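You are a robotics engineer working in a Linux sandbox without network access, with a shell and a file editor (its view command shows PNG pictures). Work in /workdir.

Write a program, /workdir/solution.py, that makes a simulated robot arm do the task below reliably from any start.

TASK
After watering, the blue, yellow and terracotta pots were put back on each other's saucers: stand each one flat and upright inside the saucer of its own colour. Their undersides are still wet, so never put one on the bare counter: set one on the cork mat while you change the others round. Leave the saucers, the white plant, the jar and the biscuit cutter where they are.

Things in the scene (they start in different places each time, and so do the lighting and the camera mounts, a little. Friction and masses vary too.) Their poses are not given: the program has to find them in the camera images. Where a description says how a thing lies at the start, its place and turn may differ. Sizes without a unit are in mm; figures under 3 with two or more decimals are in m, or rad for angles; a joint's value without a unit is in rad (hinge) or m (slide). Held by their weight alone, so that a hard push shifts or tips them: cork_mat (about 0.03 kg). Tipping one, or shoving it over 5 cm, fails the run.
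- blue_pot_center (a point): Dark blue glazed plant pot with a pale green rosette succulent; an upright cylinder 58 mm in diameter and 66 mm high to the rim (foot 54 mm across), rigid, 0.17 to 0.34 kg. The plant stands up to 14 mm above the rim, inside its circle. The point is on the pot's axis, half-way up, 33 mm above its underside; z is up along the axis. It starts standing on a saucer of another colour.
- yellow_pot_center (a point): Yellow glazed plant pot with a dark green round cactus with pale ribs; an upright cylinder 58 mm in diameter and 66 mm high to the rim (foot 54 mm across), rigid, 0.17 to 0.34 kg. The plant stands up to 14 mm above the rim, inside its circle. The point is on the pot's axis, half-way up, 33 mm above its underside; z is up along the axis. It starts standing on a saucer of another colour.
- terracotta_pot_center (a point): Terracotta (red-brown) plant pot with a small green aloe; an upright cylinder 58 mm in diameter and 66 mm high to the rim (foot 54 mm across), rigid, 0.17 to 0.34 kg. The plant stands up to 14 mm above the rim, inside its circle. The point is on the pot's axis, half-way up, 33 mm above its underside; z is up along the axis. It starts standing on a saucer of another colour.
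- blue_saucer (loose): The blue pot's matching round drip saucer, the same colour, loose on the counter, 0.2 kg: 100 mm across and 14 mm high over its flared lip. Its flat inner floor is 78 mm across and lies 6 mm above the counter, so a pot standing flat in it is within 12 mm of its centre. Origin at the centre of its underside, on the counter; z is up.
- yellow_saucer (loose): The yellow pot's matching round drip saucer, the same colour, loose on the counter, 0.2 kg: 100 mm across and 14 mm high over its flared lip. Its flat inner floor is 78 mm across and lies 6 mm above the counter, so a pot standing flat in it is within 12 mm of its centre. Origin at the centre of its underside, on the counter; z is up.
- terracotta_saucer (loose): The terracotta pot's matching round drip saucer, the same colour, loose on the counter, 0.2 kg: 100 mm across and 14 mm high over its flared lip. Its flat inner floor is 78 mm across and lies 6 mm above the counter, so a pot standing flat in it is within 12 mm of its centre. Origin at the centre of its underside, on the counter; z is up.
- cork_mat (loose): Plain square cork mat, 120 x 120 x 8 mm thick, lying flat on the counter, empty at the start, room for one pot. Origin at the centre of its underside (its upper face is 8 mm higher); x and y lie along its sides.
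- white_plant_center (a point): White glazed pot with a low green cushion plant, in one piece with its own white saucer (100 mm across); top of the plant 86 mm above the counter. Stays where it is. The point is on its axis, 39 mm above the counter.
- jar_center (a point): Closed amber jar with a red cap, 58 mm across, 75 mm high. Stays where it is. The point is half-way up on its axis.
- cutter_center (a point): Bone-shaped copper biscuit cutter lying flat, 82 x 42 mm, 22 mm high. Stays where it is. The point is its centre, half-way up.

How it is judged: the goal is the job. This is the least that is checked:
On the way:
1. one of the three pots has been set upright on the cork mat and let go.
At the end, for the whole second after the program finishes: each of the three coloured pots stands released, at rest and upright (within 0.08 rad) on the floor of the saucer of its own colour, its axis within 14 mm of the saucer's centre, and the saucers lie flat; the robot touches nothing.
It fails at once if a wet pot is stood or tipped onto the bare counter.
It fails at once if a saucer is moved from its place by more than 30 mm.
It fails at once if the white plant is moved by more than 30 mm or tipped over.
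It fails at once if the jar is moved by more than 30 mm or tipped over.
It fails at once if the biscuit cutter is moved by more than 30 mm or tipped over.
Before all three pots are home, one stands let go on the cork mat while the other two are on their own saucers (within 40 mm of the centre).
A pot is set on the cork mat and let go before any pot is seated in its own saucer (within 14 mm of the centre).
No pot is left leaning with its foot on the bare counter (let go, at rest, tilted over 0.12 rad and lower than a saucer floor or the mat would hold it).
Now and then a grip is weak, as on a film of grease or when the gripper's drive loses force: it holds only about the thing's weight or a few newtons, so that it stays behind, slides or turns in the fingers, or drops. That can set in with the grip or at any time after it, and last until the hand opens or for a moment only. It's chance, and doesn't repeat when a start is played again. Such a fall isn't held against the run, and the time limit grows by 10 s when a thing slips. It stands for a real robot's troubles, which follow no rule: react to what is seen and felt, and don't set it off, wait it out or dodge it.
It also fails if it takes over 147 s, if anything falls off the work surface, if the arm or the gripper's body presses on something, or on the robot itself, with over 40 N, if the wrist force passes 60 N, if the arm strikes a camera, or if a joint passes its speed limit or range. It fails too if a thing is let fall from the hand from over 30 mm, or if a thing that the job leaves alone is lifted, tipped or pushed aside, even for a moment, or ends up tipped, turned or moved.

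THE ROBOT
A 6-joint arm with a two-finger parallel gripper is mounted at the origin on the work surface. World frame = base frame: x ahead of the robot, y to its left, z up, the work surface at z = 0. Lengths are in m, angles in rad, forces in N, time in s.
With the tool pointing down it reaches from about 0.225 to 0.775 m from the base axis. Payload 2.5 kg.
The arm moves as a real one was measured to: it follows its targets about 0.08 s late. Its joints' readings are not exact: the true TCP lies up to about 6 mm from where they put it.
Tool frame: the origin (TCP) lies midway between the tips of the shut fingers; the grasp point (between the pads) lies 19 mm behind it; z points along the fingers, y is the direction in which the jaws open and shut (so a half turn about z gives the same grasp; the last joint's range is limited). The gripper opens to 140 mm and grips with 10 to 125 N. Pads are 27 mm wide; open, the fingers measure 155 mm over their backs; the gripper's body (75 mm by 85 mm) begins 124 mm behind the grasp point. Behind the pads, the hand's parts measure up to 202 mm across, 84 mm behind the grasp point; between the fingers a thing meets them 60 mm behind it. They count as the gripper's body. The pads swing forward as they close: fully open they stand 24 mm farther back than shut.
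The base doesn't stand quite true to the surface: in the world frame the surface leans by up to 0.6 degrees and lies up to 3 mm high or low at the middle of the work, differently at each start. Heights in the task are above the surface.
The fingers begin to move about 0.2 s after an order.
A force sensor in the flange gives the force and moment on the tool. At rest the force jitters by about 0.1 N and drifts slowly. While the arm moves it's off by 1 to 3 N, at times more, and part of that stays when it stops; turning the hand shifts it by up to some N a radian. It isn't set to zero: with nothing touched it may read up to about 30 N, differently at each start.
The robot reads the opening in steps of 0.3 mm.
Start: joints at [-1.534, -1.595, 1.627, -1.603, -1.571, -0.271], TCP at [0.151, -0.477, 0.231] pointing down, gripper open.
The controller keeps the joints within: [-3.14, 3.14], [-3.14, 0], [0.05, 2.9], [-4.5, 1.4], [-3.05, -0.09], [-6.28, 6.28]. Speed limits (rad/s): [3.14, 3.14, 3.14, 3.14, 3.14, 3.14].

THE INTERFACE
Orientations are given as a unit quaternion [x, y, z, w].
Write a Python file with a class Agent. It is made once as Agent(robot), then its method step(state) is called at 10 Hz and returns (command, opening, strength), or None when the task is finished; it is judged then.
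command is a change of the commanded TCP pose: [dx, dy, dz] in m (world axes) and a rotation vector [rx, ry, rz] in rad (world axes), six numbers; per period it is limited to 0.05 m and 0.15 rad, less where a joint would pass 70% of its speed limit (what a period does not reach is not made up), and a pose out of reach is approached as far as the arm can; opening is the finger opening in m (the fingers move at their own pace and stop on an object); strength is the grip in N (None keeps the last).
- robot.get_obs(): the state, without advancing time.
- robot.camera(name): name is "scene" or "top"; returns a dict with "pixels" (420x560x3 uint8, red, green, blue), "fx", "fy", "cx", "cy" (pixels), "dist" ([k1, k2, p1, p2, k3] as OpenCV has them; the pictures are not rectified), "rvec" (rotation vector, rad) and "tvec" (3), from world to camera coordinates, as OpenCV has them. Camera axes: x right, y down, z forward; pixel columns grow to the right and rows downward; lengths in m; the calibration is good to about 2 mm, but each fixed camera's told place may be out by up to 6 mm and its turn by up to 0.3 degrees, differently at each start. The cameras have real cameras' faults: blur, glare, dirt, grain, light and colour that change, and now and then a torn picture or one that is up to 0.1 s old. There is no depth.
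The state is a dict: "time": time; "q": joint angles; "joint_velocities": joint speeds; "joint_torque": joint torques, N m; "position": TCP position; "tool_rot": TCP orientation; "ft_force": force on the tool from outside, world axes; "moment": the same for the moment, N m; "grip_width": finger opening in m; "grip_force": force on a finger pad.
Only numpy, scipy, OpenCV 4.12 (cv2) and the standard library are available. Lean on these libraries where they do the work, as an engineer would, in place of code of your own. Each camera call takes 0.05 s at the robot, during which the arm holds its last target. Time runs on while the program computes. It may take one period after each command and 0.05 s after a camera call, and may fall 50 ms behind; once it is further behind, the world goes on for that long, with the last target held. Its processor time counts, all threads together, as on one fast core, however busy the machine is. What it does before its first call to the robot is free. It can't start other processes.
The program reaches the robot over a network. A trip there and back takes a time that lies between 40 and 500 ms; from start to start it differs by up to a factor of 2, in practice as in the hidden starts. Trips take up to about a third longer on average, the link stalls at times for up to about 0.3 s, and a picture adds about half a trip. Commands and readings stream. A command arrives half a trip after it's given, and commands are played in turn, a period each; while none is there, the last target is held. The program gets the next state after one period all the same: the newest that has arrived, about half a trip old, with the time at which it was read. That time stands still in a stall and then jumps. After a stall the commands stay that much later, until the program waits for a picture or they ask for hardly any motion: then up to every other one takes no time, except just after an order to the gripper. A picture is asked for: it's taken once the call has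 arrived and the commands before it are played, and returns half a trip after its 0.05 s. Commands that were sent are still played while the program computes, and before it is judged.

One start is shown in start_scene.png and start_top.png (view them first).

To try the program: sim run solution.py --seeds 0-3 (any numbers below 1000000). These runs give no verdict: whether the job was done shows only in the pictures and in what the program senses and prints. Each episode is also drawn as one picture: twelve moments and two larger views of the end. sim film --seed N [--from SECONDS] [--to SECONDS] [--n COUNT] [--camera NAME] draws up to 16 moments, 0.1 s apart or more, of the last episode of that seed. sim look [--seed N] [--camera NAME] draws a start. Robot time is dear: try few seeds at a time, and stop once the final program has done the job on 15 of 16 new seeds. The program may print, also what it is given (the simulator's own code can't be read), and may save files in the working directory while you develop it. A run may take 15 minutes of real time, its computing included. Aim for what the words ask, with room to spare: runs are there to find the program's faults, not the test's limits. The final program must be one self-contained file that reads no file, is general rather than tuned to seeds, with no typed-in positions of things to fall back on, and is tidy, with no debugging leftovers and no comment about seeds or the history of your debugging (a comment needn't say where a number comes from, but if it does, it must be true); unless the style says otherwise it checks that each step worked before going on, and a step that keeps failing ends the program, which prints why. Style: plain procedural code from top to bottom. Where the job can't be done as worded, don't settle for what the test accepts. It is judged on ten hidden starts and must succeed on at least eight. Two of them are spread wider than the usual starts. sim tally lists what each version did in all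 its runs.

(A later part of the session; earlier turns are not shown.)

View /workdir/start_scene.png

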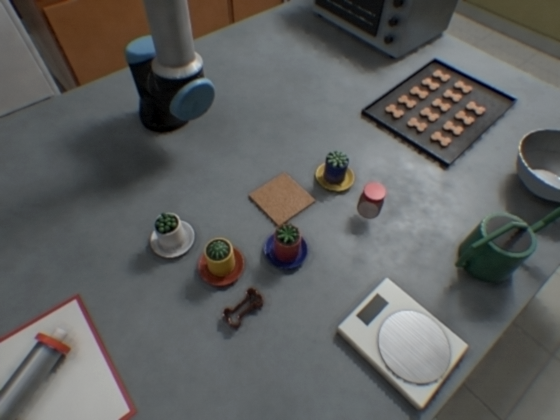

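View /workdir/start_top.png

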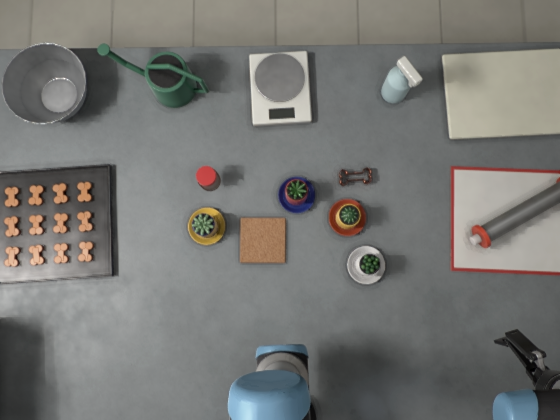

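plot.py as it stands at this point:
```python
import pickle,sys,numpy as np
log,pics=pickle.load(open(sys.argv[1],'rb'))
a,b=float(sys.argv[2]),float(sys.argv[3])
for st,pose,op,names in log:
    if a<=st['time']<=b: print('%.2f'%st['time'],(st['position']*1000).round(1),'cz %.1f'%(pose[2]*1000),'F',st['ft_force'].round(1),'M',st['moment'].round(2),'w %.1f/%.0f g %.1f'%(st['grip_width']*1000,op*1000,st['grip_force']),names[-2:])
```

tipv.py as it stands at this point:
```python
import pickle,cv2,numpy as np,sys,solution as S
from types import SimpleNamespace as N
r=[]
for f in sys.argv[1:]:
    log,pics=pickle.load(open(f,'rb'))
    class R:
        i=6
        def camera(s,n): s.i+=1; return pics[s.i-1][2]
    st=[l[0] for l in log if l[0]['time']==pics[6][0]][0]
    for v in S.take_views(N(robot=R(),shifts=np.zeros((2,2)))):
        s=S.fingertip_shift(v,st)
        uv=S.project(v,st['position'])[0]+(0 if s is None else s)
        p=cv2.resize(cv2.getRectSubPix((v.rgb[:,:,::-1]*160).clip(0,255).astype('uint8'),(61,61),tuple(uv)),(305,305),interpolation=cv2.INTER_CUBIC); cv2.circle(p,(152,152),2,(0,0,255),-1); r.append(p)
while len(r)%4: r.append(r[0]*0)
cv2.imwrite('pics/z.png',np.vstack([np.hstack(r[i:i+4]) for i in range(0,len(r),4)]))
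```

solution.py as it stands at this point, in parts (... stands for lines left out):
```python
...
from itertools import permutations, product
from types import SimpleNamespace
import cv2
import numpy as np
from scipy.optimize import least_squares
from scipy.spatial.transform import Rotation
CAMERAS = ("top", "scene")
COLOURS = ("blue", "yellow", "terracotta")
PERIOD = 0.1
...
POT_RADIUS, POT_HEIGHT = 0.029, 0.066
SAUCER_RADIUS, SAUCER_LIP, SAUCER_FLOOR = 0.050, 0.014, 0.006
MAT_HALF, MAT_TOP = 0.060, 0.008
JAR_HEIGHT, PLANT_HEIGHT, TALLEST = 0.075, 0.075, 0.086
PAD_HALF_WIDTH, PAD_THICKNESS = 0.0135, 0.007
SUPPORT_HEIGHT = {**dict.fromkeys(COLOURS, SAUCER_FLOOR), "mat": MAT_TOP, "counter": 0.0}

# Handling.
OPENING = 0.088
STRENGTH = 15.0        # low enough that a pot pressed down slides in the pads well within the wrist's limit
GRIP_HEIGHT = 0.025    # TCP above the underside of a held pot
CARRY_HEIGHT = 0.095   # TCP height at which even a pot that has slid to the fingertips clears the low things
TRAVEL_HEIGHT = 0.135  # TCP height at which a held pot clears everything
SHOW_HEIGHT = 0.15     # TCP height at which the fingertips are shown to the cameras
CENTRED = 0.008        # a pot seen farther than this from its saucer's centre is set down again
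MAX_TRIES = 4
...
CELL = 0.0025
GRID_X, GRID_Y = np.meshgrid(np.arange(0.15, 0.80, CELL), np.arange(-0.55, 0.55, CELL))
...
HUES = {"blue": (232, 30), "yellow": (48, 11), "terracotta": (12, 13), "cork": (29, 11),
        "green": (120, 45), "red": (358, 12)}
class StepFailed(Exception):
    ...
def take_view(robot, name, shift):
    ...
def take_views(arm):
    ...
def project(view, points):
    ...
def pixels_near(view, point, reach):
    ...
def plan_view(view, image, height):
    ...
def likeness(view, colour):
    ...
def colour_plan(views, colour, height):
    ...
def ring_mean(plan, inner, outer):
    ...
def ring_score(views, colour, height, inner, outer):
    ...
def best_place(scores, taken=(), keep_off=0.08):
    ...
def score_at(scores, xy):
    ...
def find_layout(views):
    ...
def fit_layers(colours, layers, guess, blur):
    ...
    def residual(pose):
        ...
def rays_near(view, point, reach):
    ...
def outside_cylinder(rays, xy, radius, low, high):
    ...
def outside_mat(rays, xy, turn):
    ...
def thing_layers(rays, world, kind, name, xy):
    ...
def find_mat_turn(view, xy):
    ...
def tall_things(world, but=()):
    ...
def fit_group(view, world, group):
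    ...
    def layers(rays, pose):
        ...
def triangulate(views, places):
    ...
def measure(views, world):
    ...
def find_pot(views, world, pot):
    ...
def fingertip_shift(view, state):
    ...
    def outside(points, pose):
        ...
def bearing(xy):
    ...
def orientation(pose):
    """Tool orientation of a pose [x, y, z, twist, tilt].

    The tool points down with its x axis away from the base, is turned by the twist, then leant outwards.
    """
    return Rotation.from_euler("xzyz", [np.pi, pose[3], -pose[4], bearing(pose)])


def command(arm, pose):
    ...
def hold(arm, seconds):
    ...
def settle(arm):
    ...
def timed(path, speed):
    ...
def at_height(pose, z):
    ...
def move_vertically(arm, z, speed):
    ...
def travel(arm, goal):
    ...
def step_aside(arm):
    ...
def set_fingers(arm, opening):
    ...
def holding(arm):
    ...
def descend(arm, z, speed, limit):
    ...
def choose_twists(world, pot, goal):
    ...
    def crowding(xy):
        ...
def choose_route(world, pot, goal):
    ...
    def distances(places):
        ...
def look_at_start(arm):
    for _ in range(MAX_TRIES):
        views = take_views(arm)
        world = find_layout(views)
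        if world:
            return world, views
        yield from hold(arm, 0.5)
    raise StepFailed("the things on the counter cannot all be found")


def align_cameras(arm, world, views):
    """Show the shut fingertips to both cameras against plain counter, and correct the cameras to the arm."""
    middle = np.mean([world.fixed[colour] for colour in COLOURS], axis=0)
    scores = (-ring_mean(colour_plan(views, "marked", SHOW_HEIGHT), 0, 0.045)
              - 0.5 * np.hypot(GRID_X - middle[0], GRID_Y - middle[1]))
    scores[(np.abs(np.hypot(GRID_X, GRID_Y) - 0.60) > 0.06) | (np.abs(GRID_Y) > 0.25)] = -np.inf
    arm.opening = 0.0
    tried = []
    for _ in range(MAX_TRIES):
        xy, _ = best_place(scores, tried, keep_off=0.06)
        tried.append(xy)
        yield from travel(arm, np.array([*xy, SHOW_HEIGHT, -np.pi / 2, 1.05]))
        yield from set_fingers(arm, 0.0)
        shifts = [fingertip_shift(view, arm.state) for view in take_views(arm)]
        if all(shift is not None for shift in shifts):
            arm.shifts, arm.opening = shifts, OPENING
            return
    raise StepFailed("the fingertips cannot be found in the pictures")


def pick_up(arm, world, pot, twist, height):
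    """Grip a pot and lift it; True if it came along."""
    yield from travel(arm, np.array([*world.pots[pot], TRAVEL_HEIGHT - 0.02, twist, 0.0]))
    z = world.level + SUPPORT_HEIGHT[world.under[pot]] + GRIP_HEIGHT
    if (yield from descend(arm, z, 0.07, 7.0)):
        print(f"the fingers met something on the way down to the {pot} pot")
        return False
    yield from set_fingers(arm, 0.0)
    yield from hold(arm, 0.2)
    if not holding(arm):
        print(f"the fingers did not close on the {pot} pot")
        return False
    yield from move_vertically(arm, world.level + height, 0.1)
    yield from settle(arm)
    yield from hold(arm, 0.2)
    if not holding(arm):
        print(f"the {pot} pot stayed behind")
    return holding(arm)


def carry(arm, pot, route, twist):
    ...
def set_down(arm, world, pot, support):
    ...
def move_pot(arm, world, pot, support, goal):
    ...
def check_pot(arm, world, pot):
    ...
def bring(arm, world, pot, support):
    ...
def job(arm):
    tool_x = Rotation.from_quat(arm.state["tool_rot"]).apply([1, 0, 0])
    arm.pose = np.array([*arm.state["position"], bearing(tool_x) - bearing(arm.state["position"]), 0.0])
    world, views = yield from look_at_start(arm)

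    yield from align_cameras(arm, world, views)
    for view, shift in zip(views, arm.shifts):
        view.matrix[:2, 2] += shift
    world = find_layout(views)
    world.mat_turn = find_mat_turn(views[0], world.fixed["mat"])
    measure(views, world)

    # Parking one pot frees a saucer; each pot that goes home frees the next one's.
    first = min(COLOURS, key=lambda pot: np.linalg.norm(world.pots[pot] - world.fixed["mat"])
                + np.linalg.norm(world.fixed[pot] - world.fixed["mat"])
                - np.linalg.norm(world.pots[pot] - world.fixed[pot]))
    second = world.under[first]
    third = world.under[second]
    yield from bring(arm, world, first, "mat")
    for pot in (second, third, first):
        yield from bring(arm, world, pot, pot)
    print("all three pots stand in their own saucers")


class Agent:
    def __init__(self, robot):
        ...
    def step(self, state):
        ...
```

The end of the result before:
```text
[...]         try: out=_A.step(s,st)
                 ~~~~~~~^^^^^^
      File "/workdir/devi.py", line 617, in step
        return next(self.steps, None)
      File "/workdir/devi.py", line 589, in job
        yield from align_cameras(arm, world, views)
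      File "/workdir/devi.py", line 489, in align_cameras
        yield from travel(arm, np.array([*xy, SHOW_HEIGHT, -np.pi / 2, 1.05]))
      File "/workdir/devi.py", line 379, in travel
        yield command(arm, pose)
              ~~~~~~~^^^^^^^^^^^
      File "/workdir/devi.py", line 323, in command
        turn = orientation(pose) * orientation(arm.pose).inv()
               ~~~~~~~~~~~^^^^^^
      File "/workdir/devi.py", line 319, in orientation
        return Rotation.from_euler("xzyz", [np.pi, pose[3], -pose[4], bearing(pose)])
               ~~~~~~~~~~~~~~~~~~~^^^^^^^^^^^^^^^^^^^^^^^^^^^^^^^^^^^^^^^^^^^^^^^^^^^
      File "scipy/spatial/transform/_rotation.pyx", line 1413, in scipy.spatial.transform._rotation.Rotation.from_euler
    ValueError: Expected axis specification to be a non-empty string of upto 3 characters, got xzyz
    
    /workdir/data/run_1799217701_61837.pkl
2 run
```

```bash
cd /workdir; python3 - <<'E'
s=open('solution.py').read()
s=s.replace('''Rotation.from_euler("xzyz", [np.pi, pose[3], -pose[4], bearing(pose)])''','''Rotation.from_euler("zyz", [pose[3], -pose[4], bearing(pose)]) * Rotation.from_euler("x", np.pi)''')
open('solution.py','w').write(s)
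import solution as S,numpy as np
print(S.orientation([0,.5,0,0,1.0]).as_matrix().round(2)); print(S.timed([[.5,0,.1,0,0],[.5,0,.08,0,0]],.05)[:,2])
E
cat solution.py wrap.py inject.py > devi.py; sim run devi.py --seeds 2-3
```

```text
[[ 0.    1.    0.  ]
 [ 0.54 -0.    0.84]
 [ 0.84  0.   -0.54]]
[0.09966667 0.09833333 0.09566667 0.092      0.088      0.08433333
 0.08166667 0.08033333 0.08      ]
seed 2: ran (40.28 s, 1.31 s of it while the program computed)
  peaks (forces smoothed over 0.04 s; joint_speed as a share of its limit): {'wrist_N': 36.62, 'joint_speed': 0.47}
  printed:
    /workdir/data/run_1799217716_63558.pkl
    tip [-0.75 -1.87 -0.39] 0.97
    tip [ 0.88 -0.46 -0.55] 0.99
    plan [0.  0.  0.1] [0.56 0.25]
    INJECT high grip
    the blue pot was felt early: it may have slid in the fingers
    touch 0.0206
    21 s: blue pot stands on mat, 2.7 mm from the centre of mat [-1.8 -2. ] 0.0025
    plan [0.26 0.   0.1 ] [0.56 0.  ]
    INJECT drop 29.5
    the yellow pot slipped out
    stopped: the yellow pot is not seen standing anywhere
seed 3: ran (44.04 s, 1.38 s of it while the program computed)
  peaks (forces smoothed over 0.04 s; joint_speed as a share of its limit): {'wrist_N': 43.17, 'joint_speed': 0.46}
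  printed:
    /workdir/data/run_1799217716_37637.pkl
    tip [ 1.72  0.74 -0.31] 0.96
    tip [-1.54  1.34  0.01] 0.51
    tip [ 1.51  0.85 -0.29] 0.97
    tip [-11.15  -6.8   -2.81] 0.38
    tip [ 1.21  0.54 -0.48] 0.97
    tip [ 0.54  0.73 -0.69] 0.99
    plan [0.  0.  0.1] [0.49 0.05]
    INJECT high grip
    the terracotta pot was felt early: it may have slid in the fingers
    touch 0.0199
    26 s: terracotta pot stands on mat, 3.7 mm from the centre of mat [-3.5 -1.3] -0.0006
    plan [0.  0.  0.1] [ 0.37 -0.36]
    INJECT drop 33.75
    the blue pot slipped out
    stopped: the blue pot is not seen standing anywhere
seed 2 drawn, picture: /workdir/pics/film_32_2.png
seed 3 drawn, picture: /workdir/pics/film_32_3.png
2 run
```

```bash
cd /workdir; sim film --seed 2 --from 29.5 --to 31.0 --n 16; python3 plot.py data/run_1799217716_37637.pkl 17 20.5;  python3 plot.py data/run_1799217716_63558.pkl 29.3 30.6
python3 - <<'E'
import pickle,cv2,numpy as np
r=[]
for f in ('data/run_1799217716_63558.pkl','data/run_1799217716_37637.pkl'):
    log,pics=pickle.load(open(f,'rb'))
    r.append(np.hstack([pics[i][2]['pixels'][:,:,::-1] for i in (-4,-1,9)]))
cv2.imwrite('pics/z.png',np.vstack(r))
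E
```

View /workdir/pics/z.png

```text
picture: /workdir/pics/part_0_2.png
17.06 [ 459.4 -212.    94.4] cz 94.5 F [7.5 0.9 0. ] M [-0.   -0.14  0.04] w 56.7/0 g 15.3 ['move_pot', 'carry']
17.18 [ 470.6 -192.5   94.4] cz 94.5 F [ 7.8  1.  -2.8] M [ 0.   -0.13  0.03] w 56.7/0 g 15.3 ['move_pot', 'carry']
17.27 [ 479.5 -175.3   94.4] cz 94.5 F [ 7.6 -2.1 -3.6] M [-0.   -0.13  0.03] w 56.7/0 g 15.3 ['move_pot', 'carry']
17.37 [ 487.  -159.2   94.4] cz 94.5 F [ 7.3 -1.3 -2.3] M [ 0.   -0.13  0.03] w 56.7/0 g 15.3 ['move_pot', 'carry']
17.48 [ 494.8 -139.7   94.4] cz 94.5 F [ 7.2 -0.5 -2.2] M [-0.   -0.15  0.03] w 56.7/0 g 15.3 ['move_pot', 'carry']
17.57 [ 500.7 -121.4   94.4] cz 94.5 F [ 6.2  0.5 -1.2] M [ 0.01 -0.15  0.02] w 56.7/0 g 15.3 ['move_pot', 'carry']
17.68 [ 505.4 -102.6   94.4] cz 94.5 F [ 7.3 -1.1 -0.8] M [ 0.01 -0.15  0.02] w 56.7/0 g 15.3 ['move_pot', 'carry']
17.77 [508.6 -83.5  94.4] cz 94.5 F [ 7.9  0.5 -1.8] M [-0.   -0.14  0.02] w 56.7/0 g 15.3 ['move_pot', 'carry']
17.88 [510.2 -64.2  94.4] cz 94.5 F [ 6.3  0.7 -1.4] M [ 0.01 -0.17  0.02] w 56.7/0 g 15.3 ['move_pot', 'carry']
17.98 [510.1 -44.9  94.4] cz 94.5 F [ 7.5  0.2 -1.9] M [ 0.02 -0.15  0.01] w 56.7/0 g 15.3 ['move_pot', 'carry']
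18.07 [508.4 -25.6  94.4] cz 94.5 F [ 6.6  0.6 -1.3] M [ 0.01 -0.16  0.01] w 56.7/0 g 15.3 ['move_pot', 'carry']
18.17 [505.4  -8.2  94.4] cz 94.5 F [ 7.9 -2.6 -1.8] M [ 0.02 -0.15  0.02] w 56.7/0 g 15.3 ['move_pot', 'carry']
18.27 [500.7  10.3  94.4] cz 94.5 F [ 8.   1.7 -2.4] M [ 0.07 -0.14  0.02] w 56.7/0 g 15.3 ['move_pot', 'carry']
18.38 [495.2  27.6  94.4] cz 94.5 F [ 5.6  0.6 -0.8] M [ 0.11 -0.1   0.01] w 56.7/0 g 15.3 ['move_pot', 'carry']
18.48 [491.   38.6  94.4] cz 94.5 F [ 6.2  1.  -1.9] M [ 0.15 -0.06  0.01] w 56.7/0 g 15.3 ['carry', 'settle']
18.57 [488.8  43.9  94.5] cz 94.5 F [ 6.5  0.7 -1.8] M [ 0.13 -0.06  0.  ] w 56.7/0 g 15.3 ['carry', 'settle']
18.68 [488.1  45.4  94.4] cz 94.3 F [ 6.6  0.6 -1.8] M [ 0.06 -0.09  0.01] w 56.7/0 g 15.3 ['set_down', 'descend']
18.77 [488.1  45.5  94.4] cz 93.1 F [ 6.7  0.2 -1.7] M [ 0.03 -0.11  0.01] w 56.7/0 g 15.3 ['set_down', 'descend']
18.87 [488.1  45.5  94.3] cz 90.9 F [ 6.5  0.3 -1.5] M [ 0.03 -0.11  0.01] w 56.7/0 g 15.3 ['set_down', 'descend']
18.97 [488.1  45.5  93.9] cz 87.9 F [ 6.7  0.5 -1.2] M [ 0.03 -0.11  0.01] w 56.7/0 g 15.3 ['set_down', 'descend']
19.07 [488.1  45.5  92.6] cz 84.6 F [ 7.1 -0.1 -1.3] M [ 0.02 -0.12  0.01] w 56.7/0 g 15.3 ['set_down', 'descend']
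19.18 [488.1  45.5  90.3] cz 81.3 F [ 6.6 -0.9 -1.3] M [ 0.01 -0.11  0.  ] w 56.7/0 g 15.3 ['set_down', 'descend']
19.27 [488.1  45.5  87.2] cz 78.0 F [ 6.3 -0.6 -0.3] M [ 0.02 -0.11  0.  ] w 56.7/0 g 15.3 ['set_down', 'descend']
19.38 [488.1  45.5  83.9] cz 74.7 F [ 6.2 -0.8 -1. ] M [ 0.02 -0.1   0.  ] w 56.7/0 g 15.3 ['set_down', 'descend']
19.48 [488.1  45.5  80.6] cz 71.3 F [ 7.  -0.5 -1.7] M [ 0.02 -0.11  0.  ] w 56.7/0 g 15.3 ['set_down', 'descend']
19.57 [488.1  45.5  77.3] cz 68.0 F [ 7.2 -0.3 -1.1] M [ 0.01 -0.11  0.  ] w 56.7/0 g 15.3 ['set_down', 'descend']
19.68 [488.1  45.5  74. ] cz 64.7 F [ 7.2  0.4 -0.4] M [ 0.03 -0.13  0.01] w 56.7/0 g 15.3 ['set_down', 'descend']
19.77 [488.1  45.5  70.7] cz 61.4 F [ 7.1 -1.2 -0.7] M [ 0.01 -0.11  0.01] w 56.7/0 g 15.3 ['set_down', 'descend']
19.88 [488.1  45.4  67.3] cz 58.1 F [ 7.7  0.5 -0.5] M [ 0.03 -0.13  0.01] w 56.7/0 g 15.3 ['set_down', 'descend']
19.97 [488.   45.5  64.3] cz 54.8 F [ 5.8  0.4 -0.6] M [ 0.03 -0.11  0.02] w 56.7/0 g 15.3 ['set_down', 'descend']
20.07 [488.1  45.5  60.7] cz 51.5 F [ 6.3  0.3 -1.9] M [ 0.02 -0.11  0.01] w 56.7/0 g 15.3 ['set_down', 'descend']
20.18 [488.1  45.5  57.4] cz 48.2 F [ 6.4 -0.5 -1.4] M [ 0.02 -0.12  0.01] w 56.7/0 g 15.3 ['set_down', 'descend']
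20.27 [489.   45.7  55.7] cz 55.7 F [-5.8  4.1 37.5] M [1.66 3.81 0.17] w 56.7/0 g 18.2 ['set_down', 'descend']
20.38 [489.6  45.7  53.1] cz 55.8 F [-3.6  5.3 42. ] M [1.96 3.09 0.18] w 56.7/0 g 19.7 ['set_down', 'move_vertically']
20.48 [489.6  45.8  52.4] cz 56.2 F [9.9 1.1 1.2] M [ 0.3  -0.93  0.  ] w 56.7/0 g 17.3 ['set_down', 'move_vertically']
29.40 [ 562.9 -186.6   97.3] cz 97.5 F [ -0.5  -5.7 -26. ] M [ 0.42 -0.12  0.  ] w 57.0/0 g 15.4 ['move_pot', 'carry']
29.50 [ 562.7 -166.7   97.3] cz 97.5 F [  0.8  -5.1 -25.7] M [ 0.42 -0.11  0.  ] w 57.0/0 g 15.4 ['move_pot', 'carry']
29.60 [ 562.6 -146.8   97.3] cz 97.5 F [ -0.3  -6.4 -26.6] M [ 0.42 -0.1   0.01] w 57.0/0 g 15.4 ['move_pot', 'carry']
29.70 [ 562.5 -127.    97.3] cz 97.5 F [ -1.   -4.3 -26.3] M [ 0.43 -0.1   0.01] w 57.0/0 g 15.4 ['move_pot', 'carry']
29.80 [ 562.4 -107.1   97.3] cz 97.5 F [ -1.4  -6.1 -24.2] M [ 0.43 -0.08  0.01] w 61.2/0 g 0.0 ['move_pot', 'carry']
29.89 [562.4 -89.   97.5] cz 97.5 F [ -2.1  -6.  -25.1] M [ 0.43 -0.09 -0.  ] w 62.0/0 g 0.0 ['move_pot', 'carry']
30.00 [562.3 -67.4  97.5] cz 97.5 F [ -1.2  -6.7 -24.5] M [ 0.42 -0.08 -0.  ] w 62.0/0 g 0.0 ['move_pot', 'carry']
30.11 [562.2 -45.9  97.5] cz 97.5 F [ -0.8  -5.5 -24.4] M [ 0.47 -0.07  0.  ] w 54.2/0 g 0.0 ['move_pot', 'carry']
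30.20 [562.1 -28.7  97.5] cz 97.5 F [ -1.3  -4.2 -24.5] M [ 0.51 -0.07 -0.  ] w 31.4/88 g 0.0 ['move_pot', 'set_fingers']
30.31 [561.9 -12.5  97.5] cz 97.5 F [ -0.8  -3.5 -24.6] M [ 0.78 -0.07 -0.02] w 4.2/88 g 0.0 ['move_pot', 'set_fingers']
30.41 [561.9  -7.8  97.5] cz 97.5 F [ -1.1  -4.4 -24.4] M [ 0.49 -0.07 -0.01] w 0.0/88 g 0.0 ['move_pot', 'set_fingers']
30.51 [561.9  -7.7  97.5] cz 97.5 F [ -1.2  -5.2 -24.7] M [ 0.44 -0.07 -0.01] w 7.8/88 g 0.0 ['move_pot', 'set_fingers']
30.60 [561.9  -7.8  97.5] cz 97.5 F [ -0.9  -5.  -24.6] M [ 0.43 -0.06 -0.01] w 30.6/88 g 0.0 ['move_pot', 'set_fingers']
```

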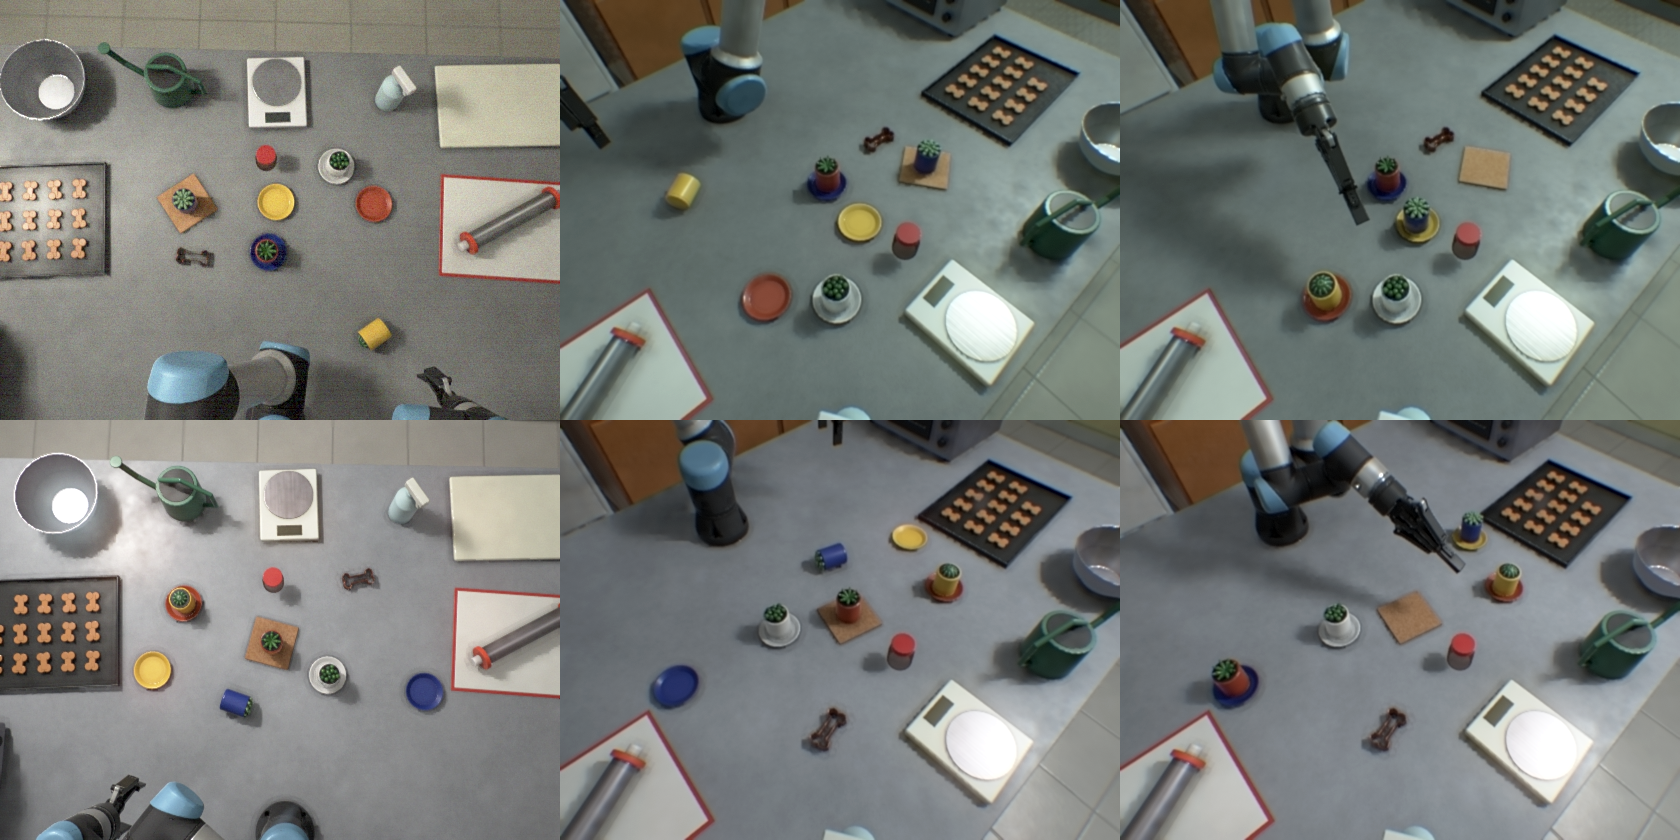

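View /workdir/pics/part_0_2.png

```bash
cd /workdir; python3 tipv.py data/run_1799217716_37637.pkl; python3 - <<'E'
import pickle,cv2,numpy as np
log,pics=pickle.load(open('data/run_1799217716_37637.pkl','rb'))
cv2.imwrite('pics/z2.png',np.hstack([pics[i][2]['pixels'][:,:,::-1] for i in (9,15,21)]))
E
```

View /workdir/pics/z2.png

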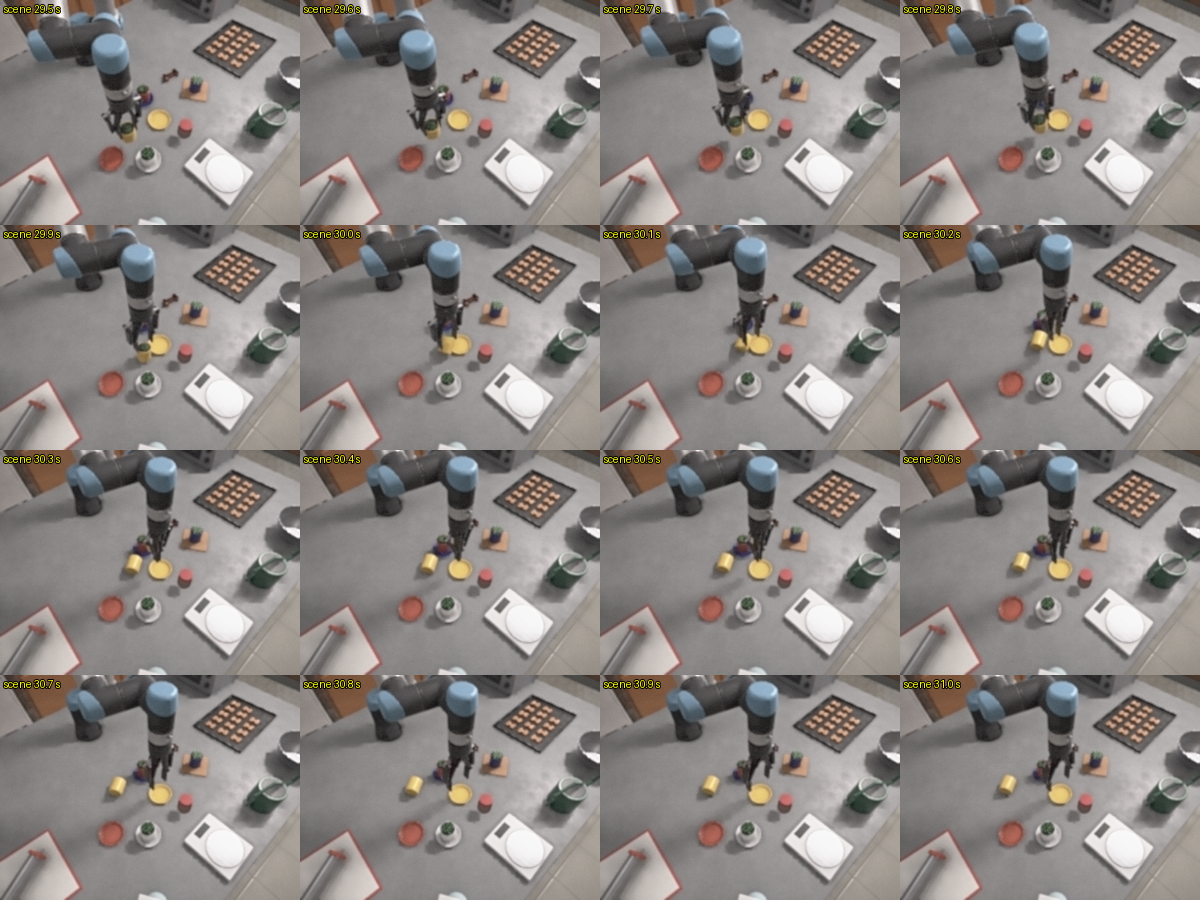

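```text
tip [ 1.72  0.74 -0.31] 0.96
tip [-1.54  1.34  0.01] 0.51
```

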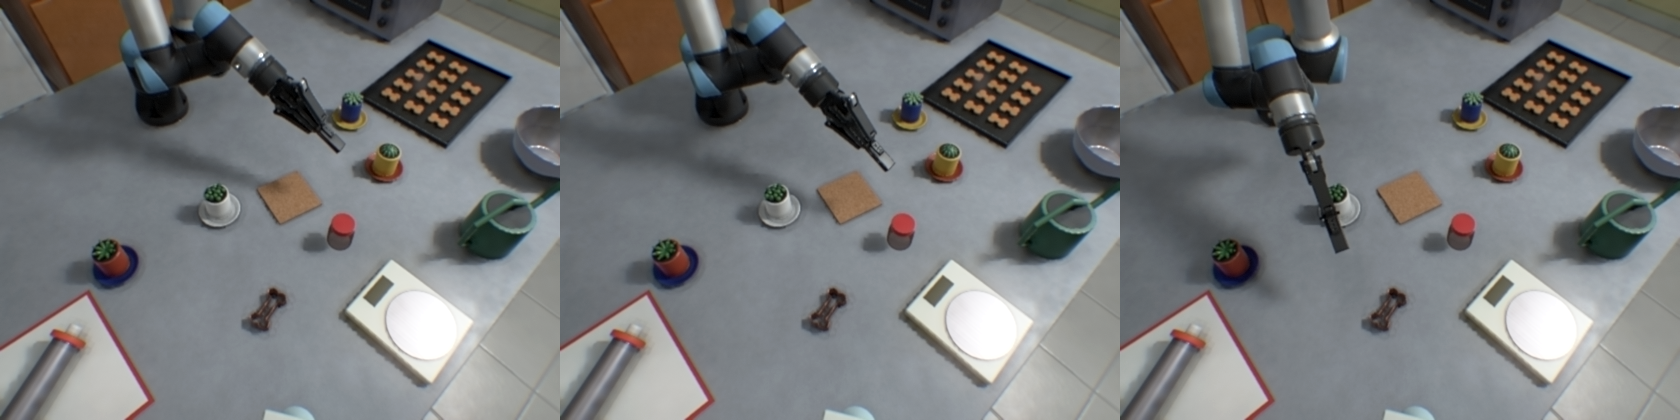

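```bash
cd /workdir; python3 - <<'E'
s=open('solution.py').read()
def rep(a,b):
    global s
    assert s.count(a)==1,a
    s=s.replace(a,b)
def between(a,b,new):
    global s
    i=s.index(a); j=s.index(b,i); s=s[:i]+new+s[j:]
rep("STRENGTH = 15.0 ","STRENGTH = 12.0 ")
between("    tried = []","def pick_up",'''    tried, shifts = [], [None] * len(CAMERAS)
    for twist in (-1.6, -0.9, -2.3, -0.2):  # a pad that glares in one pose is dark in another
        tried.append(best_place(scores, tried, keep_off=0.06)[0])
        yield from travel(arm, np.array([*tried[-1], SHOW_HEIGHT, twist, 1.05]))
        yield from set_fingers(arm, 0.0)
        for i, name in enumerate(CAMERAS):
            if shifts[i] is None:
                shifts[i] = fingertip_shift(take_view(arm.robot, name, (0, 0)), arm.state)
        if all(shift is not None for shift in shifts):
            arm.shifts, arm.opening = shifts, OPENING
            return
    raise StepFailed("the fingertips cannot be found in the pictures")


''')
rep("    world = find_layout(views)\n    world.mat_turn","    world = find_layout(views) or world\n    world.mat_turn")
open('solution.py','w').write(s)
E
cat solution.py wrap.py > dev.py; sim run dev.py --seeds 20-27 | grep -v -e drawn -e printed
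```

```text
seed 20: ran (80.48 s, 2.98 s of it while the program computed)
  peaks (forces smoothed over 0.04 s; joint_speed as a share of its limit): {'wrist_N': 16.46, 'joint_speed': 0.41}
    /workdir/data/run_1799217873_27271.pkl
    tip [ 1.73  1.4  -0.34] 0.98
    tip [-1.09  2.02 -0.47] 0.97
    plan [1.31 1.05 0.1 ] [ 0.58 -0.23]
    touch 0.0022
    23 s: yellow pot stands on mat, 3.3 mm from the centre of mat [-3.3  0. ] 0.0031
    plan [ 0.   -0.26  0.1 ] [ 0.42 -0.15]
    touch 0.0011
    42 s: terracotta pot stands on terracotta, 1.3 mm from the centre of terracotta [-0.6  1.1] 0.0029
    plan [0.79 0.39 0.1 ] [0.61 0.22]
    touch -0.0015
    60 s: blue pot stands on blue, 1.5 mm from the centre of blue [-0.4  1.4] 0.0032
    plan [0.  0.  0.1] [ 0.59 -0.1 ]
    touch -0.0006
    78 s: yellow pot stands on yellow, 1.7 mm from the centre of yellow [1.2 1.2] 0.003
    all three pots stand in their own saucers
seed 21: ran (75.59 s, 2.5 s of it while the program computed)
  peaks (forces smoothed over 0.04 s; joint_speed as a share of its limit): {'wrist_N': 30.96, 'joint_speed': 0.43}
    /workdir/data/run_1799217874_55543.pkl
    tip [-2.87 -0.89 -0.29] 0.98
    tip [-1.04 -0.46 -0.52] 0.98
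    plan [0.  0.  0.1] [ 0.59 -0.02]
    touch -0.0013
    22 s: terracotta pot stands on mat, 0.4 mm from the centre of mat [0.4 0.1] 0.0037
    plan [0.  0.  0.1] [ 0.53 -0.26]
    touch -0.001
    38 s: blue pot stands on blue, 0.4 mm from the centre of blue [ 0.4 -0. ] 0.0033
    plan [-0.92 -0.52  0.1 ] [ 0.37 -0.24]
    touch 0.0049
    56 s: yellow pot stands on yellow, 3.1 mm from the centre of yellow [-2.8  1.4] 0.0038
    plan [-0.52 -0.92  0.1 ] [0.65 0.24]
    the terracotta pot was felt early: it may have slid in the fingers
    touch 0.0311
    73 s: terracotta pot stands on terracotta, 6.8 mm from the centre of terracotta [-5.9 -3.4] 0.0035
    all three pots stand in their own saucers
seed 22: ran (96.62 s, 4.12 s of it while the program computed)
  peaks (forces smoothed over 0.04 s; joint_speed as a share of its limit): {'wrist_N': 29.72, 'joint_speed': 0.41}
    /workdir/data/run_1799217873_5101.pkl
    tip [ 1.12  1.81 -0.22] 0.97
    tip [-3.01  6.92 -6.38] 0.86
    tip [ 0.25 -1.59 -0.26] 0.6
    tip [-1.25 -0.38 -0.73] 0.99
    plan [0.  0.  0.1] [0.43 0.03]
    touch 0.0007
    27 s: terracotta pot stands on mat, 9.3 mm from the centre of mat [-8.5  3.7] 0.0032
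    plan [0.   0.   0.14] [0.42 0.28]
    the blue pot stayed behind
    39 s: blue pot stands on yellow, 539.2 mm from the centre of blue [ 251.9 -476.7] 0.0032
    plan [0.   0.   0.14] [0.42 0.28]
    touch -0.0005
    59 s: blue pot stands on blue, 2.3 mm from the centre of blue [2.1 1. ] 0.0033
    plan [0.  0.  0.1] [ 0.66 -0.2 ]
    touch 0.0052
    76 s: yellow pot stands on yellow, 0.7 mm from the centre of yellow [0.  0.7] 0.0032
    plan [0.  0.  0.1] [ 0.53 -0.33]
    touch 0.0013
    94 s: terracotta pot stands on terracotta, 1.8 mm from the centre of terracotta [1.8 0.2] 0.0035
    all three pots stand in their own saucers
seed 23: ran (80.15 s, 3.17 s of it while the program computed)
  peaks (forces smoothed over 0.04 s; joint_speed as a share of its limit): {'wrist_N': 36.52, 'joint_speed': 0.42}
    /workdir/data/run_1799217874_40574.pkl
    tip [ 2.03  0.9  -0.3 ] 0.97
    tip [-1.41 -0.14 -0.3 ] 0.98
    plan [0.  0.  0.1] [0.69 0.14]
    touch -0.0012
    24 s: blue pot stands on mat, 3.0 mm from the centre of mat [2.1 2. ] 0.004
    plan [0.39 0.   0.1 ] [ 0.6  -0.21]
    the yellow pot was felt early: it may have slid in the fingers
    touch 0.0346
    41 s: yellow pot stands on yellow, 7.0 mm from the centre of yellow [-5.4  4.5] 0.0038
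    plan [0.  0.  0.1] [0.45 0.19]
    touch 0.0009
    59 s: terracotta pot stands on terracotta, 3.6 mm from the centre of terracotta [-3.3  1.4] 0.0038
    plan [0.   0.13 0.1 ] [0.4  0.34]
    touch -0.0021
    77 s: blue pot stands on blue, 2.4 mm from the centre of blue [0.5 2.3] 0.0042
    all three pots stand in their own saucers
seed 24: ran (80.38 s, 3.38 s of it while the program computed)
  peaks (forces smoothed over 0.04 s; joint_speed as a share of its limit): {'wrist_N': 14.92, 'joint_speed': 0.48}
    /workdir/data/run_1799217997_9204.pkl
    tip [-3.86  3.22 -0.36] 0.97
    tip [-0.33  1.06 -0.53] 0.95
    plan [0.  0.  0.1] [ 0.66 -0.27]
    touch 0.0034
    22 s: blue pot stands on mat, 1.8 mm from the centre of mat [1.2 1.3] 0.004
    plan [0.  0.  0.1] [ 0.36 -0.37]
    touch -0.0053
    42 s: yellow pot stands on yellow, 2.4 mm from the centre of yellow [2.2 0.8] 0.0039
    plan [0.  0.  0.1] [0.55 0.15]
    touch -0.0004
    59 s: terracotta pot stands on terracotta, 2.5 mm from the centre of terracotta [-0.5 -2.4] 0.0044
    plan [0.  0.  0.1] [0.67 0.09]
    touch 0.0032
    78 s: blue pot stands on blue, 1.8 mm from the centre of blue [-0.8 -1.5] 0.0041
    all three pots stand in their own saucers
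seed 25: ran (75.82 s, 3.16 s of it while the program computed)
  peaks (forces smoothed over 0.04 s; joint_speed as a share of its limit): {'wrist_N': 16.98, 'joint_speed': 0.42}
    /workdir/data/run_1799218019_62200.pkl
    tip [ 0.13  3.97 -0.26] 0.96
    tip [-3.17  2.19 -0.29] 0.99
    plan [ 0.   -0.13  0.1 ] [ 0.42 -0.18]
    touch 0.001
    21 s: yellow pot stands on mat, 4.0 mm from the centre of mat [3.1 2.5] 0.0058
    plan [0.  0.  0.1] [ 0.59 -0.28]
    touch 0.0008
    38 s: terracotta pot stands on terracotta, 6.2 mm from the centre of terracotta [-2.3  5.8] 0.0056
    plan [0.  0.  0.1] [ 0.54 -0.02]
    touch 0.0035
    56 s: blue pot stands on blue, 2.3 mm from the centre of blue [1.1 2. ] 0.0059
    plan [-0.13  0.    0.1 ] [0.45 0.22]
    touch -0.001
    73 s: yellow pot stands on yellow, 0.6 mm from the centre of yellow [-0.1 -0.5] 0.0059
    all three pots stand in their own saucers
seed 26: ran (78.54 s, 2.29 s of it while the program computed)
  peaks (forces smoothed over 0.04 s; joint_speed as a share of its limit): {'wrist_N': 18.73, 'joint_speed': 0.37}
    /workdir/data/run_1799218022_46845.pkl
    tip [ 0.23  3.71 -0.35] 0.98
    tip [-0.41  0.6  -0.5 ] 0.99
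    plan [ 0.   -0.13  0.1 ] [ 0.64 -0.1 ]
    touch 0.0012
    23 s: terracotta pot stands on mat, 4.3 mm from the centre of mat [-0.3  4.3] 0.0016
    plan [-0.26  0.    0.1 ] [0.49 0.21]
    touch -0.0008
    41 s: blue pot stands on blue, 4.4 mm from the centre of blue [3.3 2.9] 0.0013
    plan [ 0.   -0.39  0.1 ] [ 0.47 -0.07]
    touch -0.0007
    59 s: yellow pot stands on yellow, 4.0 mm from the centre of yellow [3.7 1.5] 0.0014
    plan [-0.26  0.    0.1 ] [ 0.57 -0.29]
    touch 0.001
    76 s: terracotta pot stands on terracotta, 5.7 mm from the centre of terracotta [2.2 5.2] 0.0017
    all three pots stand in their own saucers
seed 27: ran (79.54 s, 2.6 s of it while the program computed)
  peaks (forces smoothed over 0.04 s; joint_speed as a share of its limit): {'wrist_N': 22.29, 'joint_speed': 0.42}
    /workdir/data/run_1799218044_25058.pkl
    tip [ 0.71 -0.78 -0.19] 0.88
    tip [ 0.84  1.18 -1.51] 0.79
    tip [ 2.19  0.87 -0.35] 0.98
    plan [0.   0.13 0.1 ] [0.55 0.03]
    touch -0.0002
    23 s: blue pot stands on mat, 1.0 mm from the centre of mat [-0.1 -1. ] 0.004
    plan [-0.13  0.    0.1 ] [ 0.69 -0.11]
    touch 0.0029
    41 s: yellow pot stands on yellow, 2.1 mm from the centre of yellow [-2.1  0. ] 0.0037
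    plan [0.  0.  0.1] [ 0.45 -0.24]
    touch -0.0025
    60 s: terracotta pot stands on terracotta, 1.1 mm from the centre of terracotta [-0.3 -1. ] 0.004
    plan [0.13 0.   0.1 ] [0.44 0.21]
    touch 0.0004
    77 s: blue pot stands on blue, 1.5 mm from the centre of blue [-0.6 -1.4] 0.004
    all three pots stand in their own saucers
8 run
```

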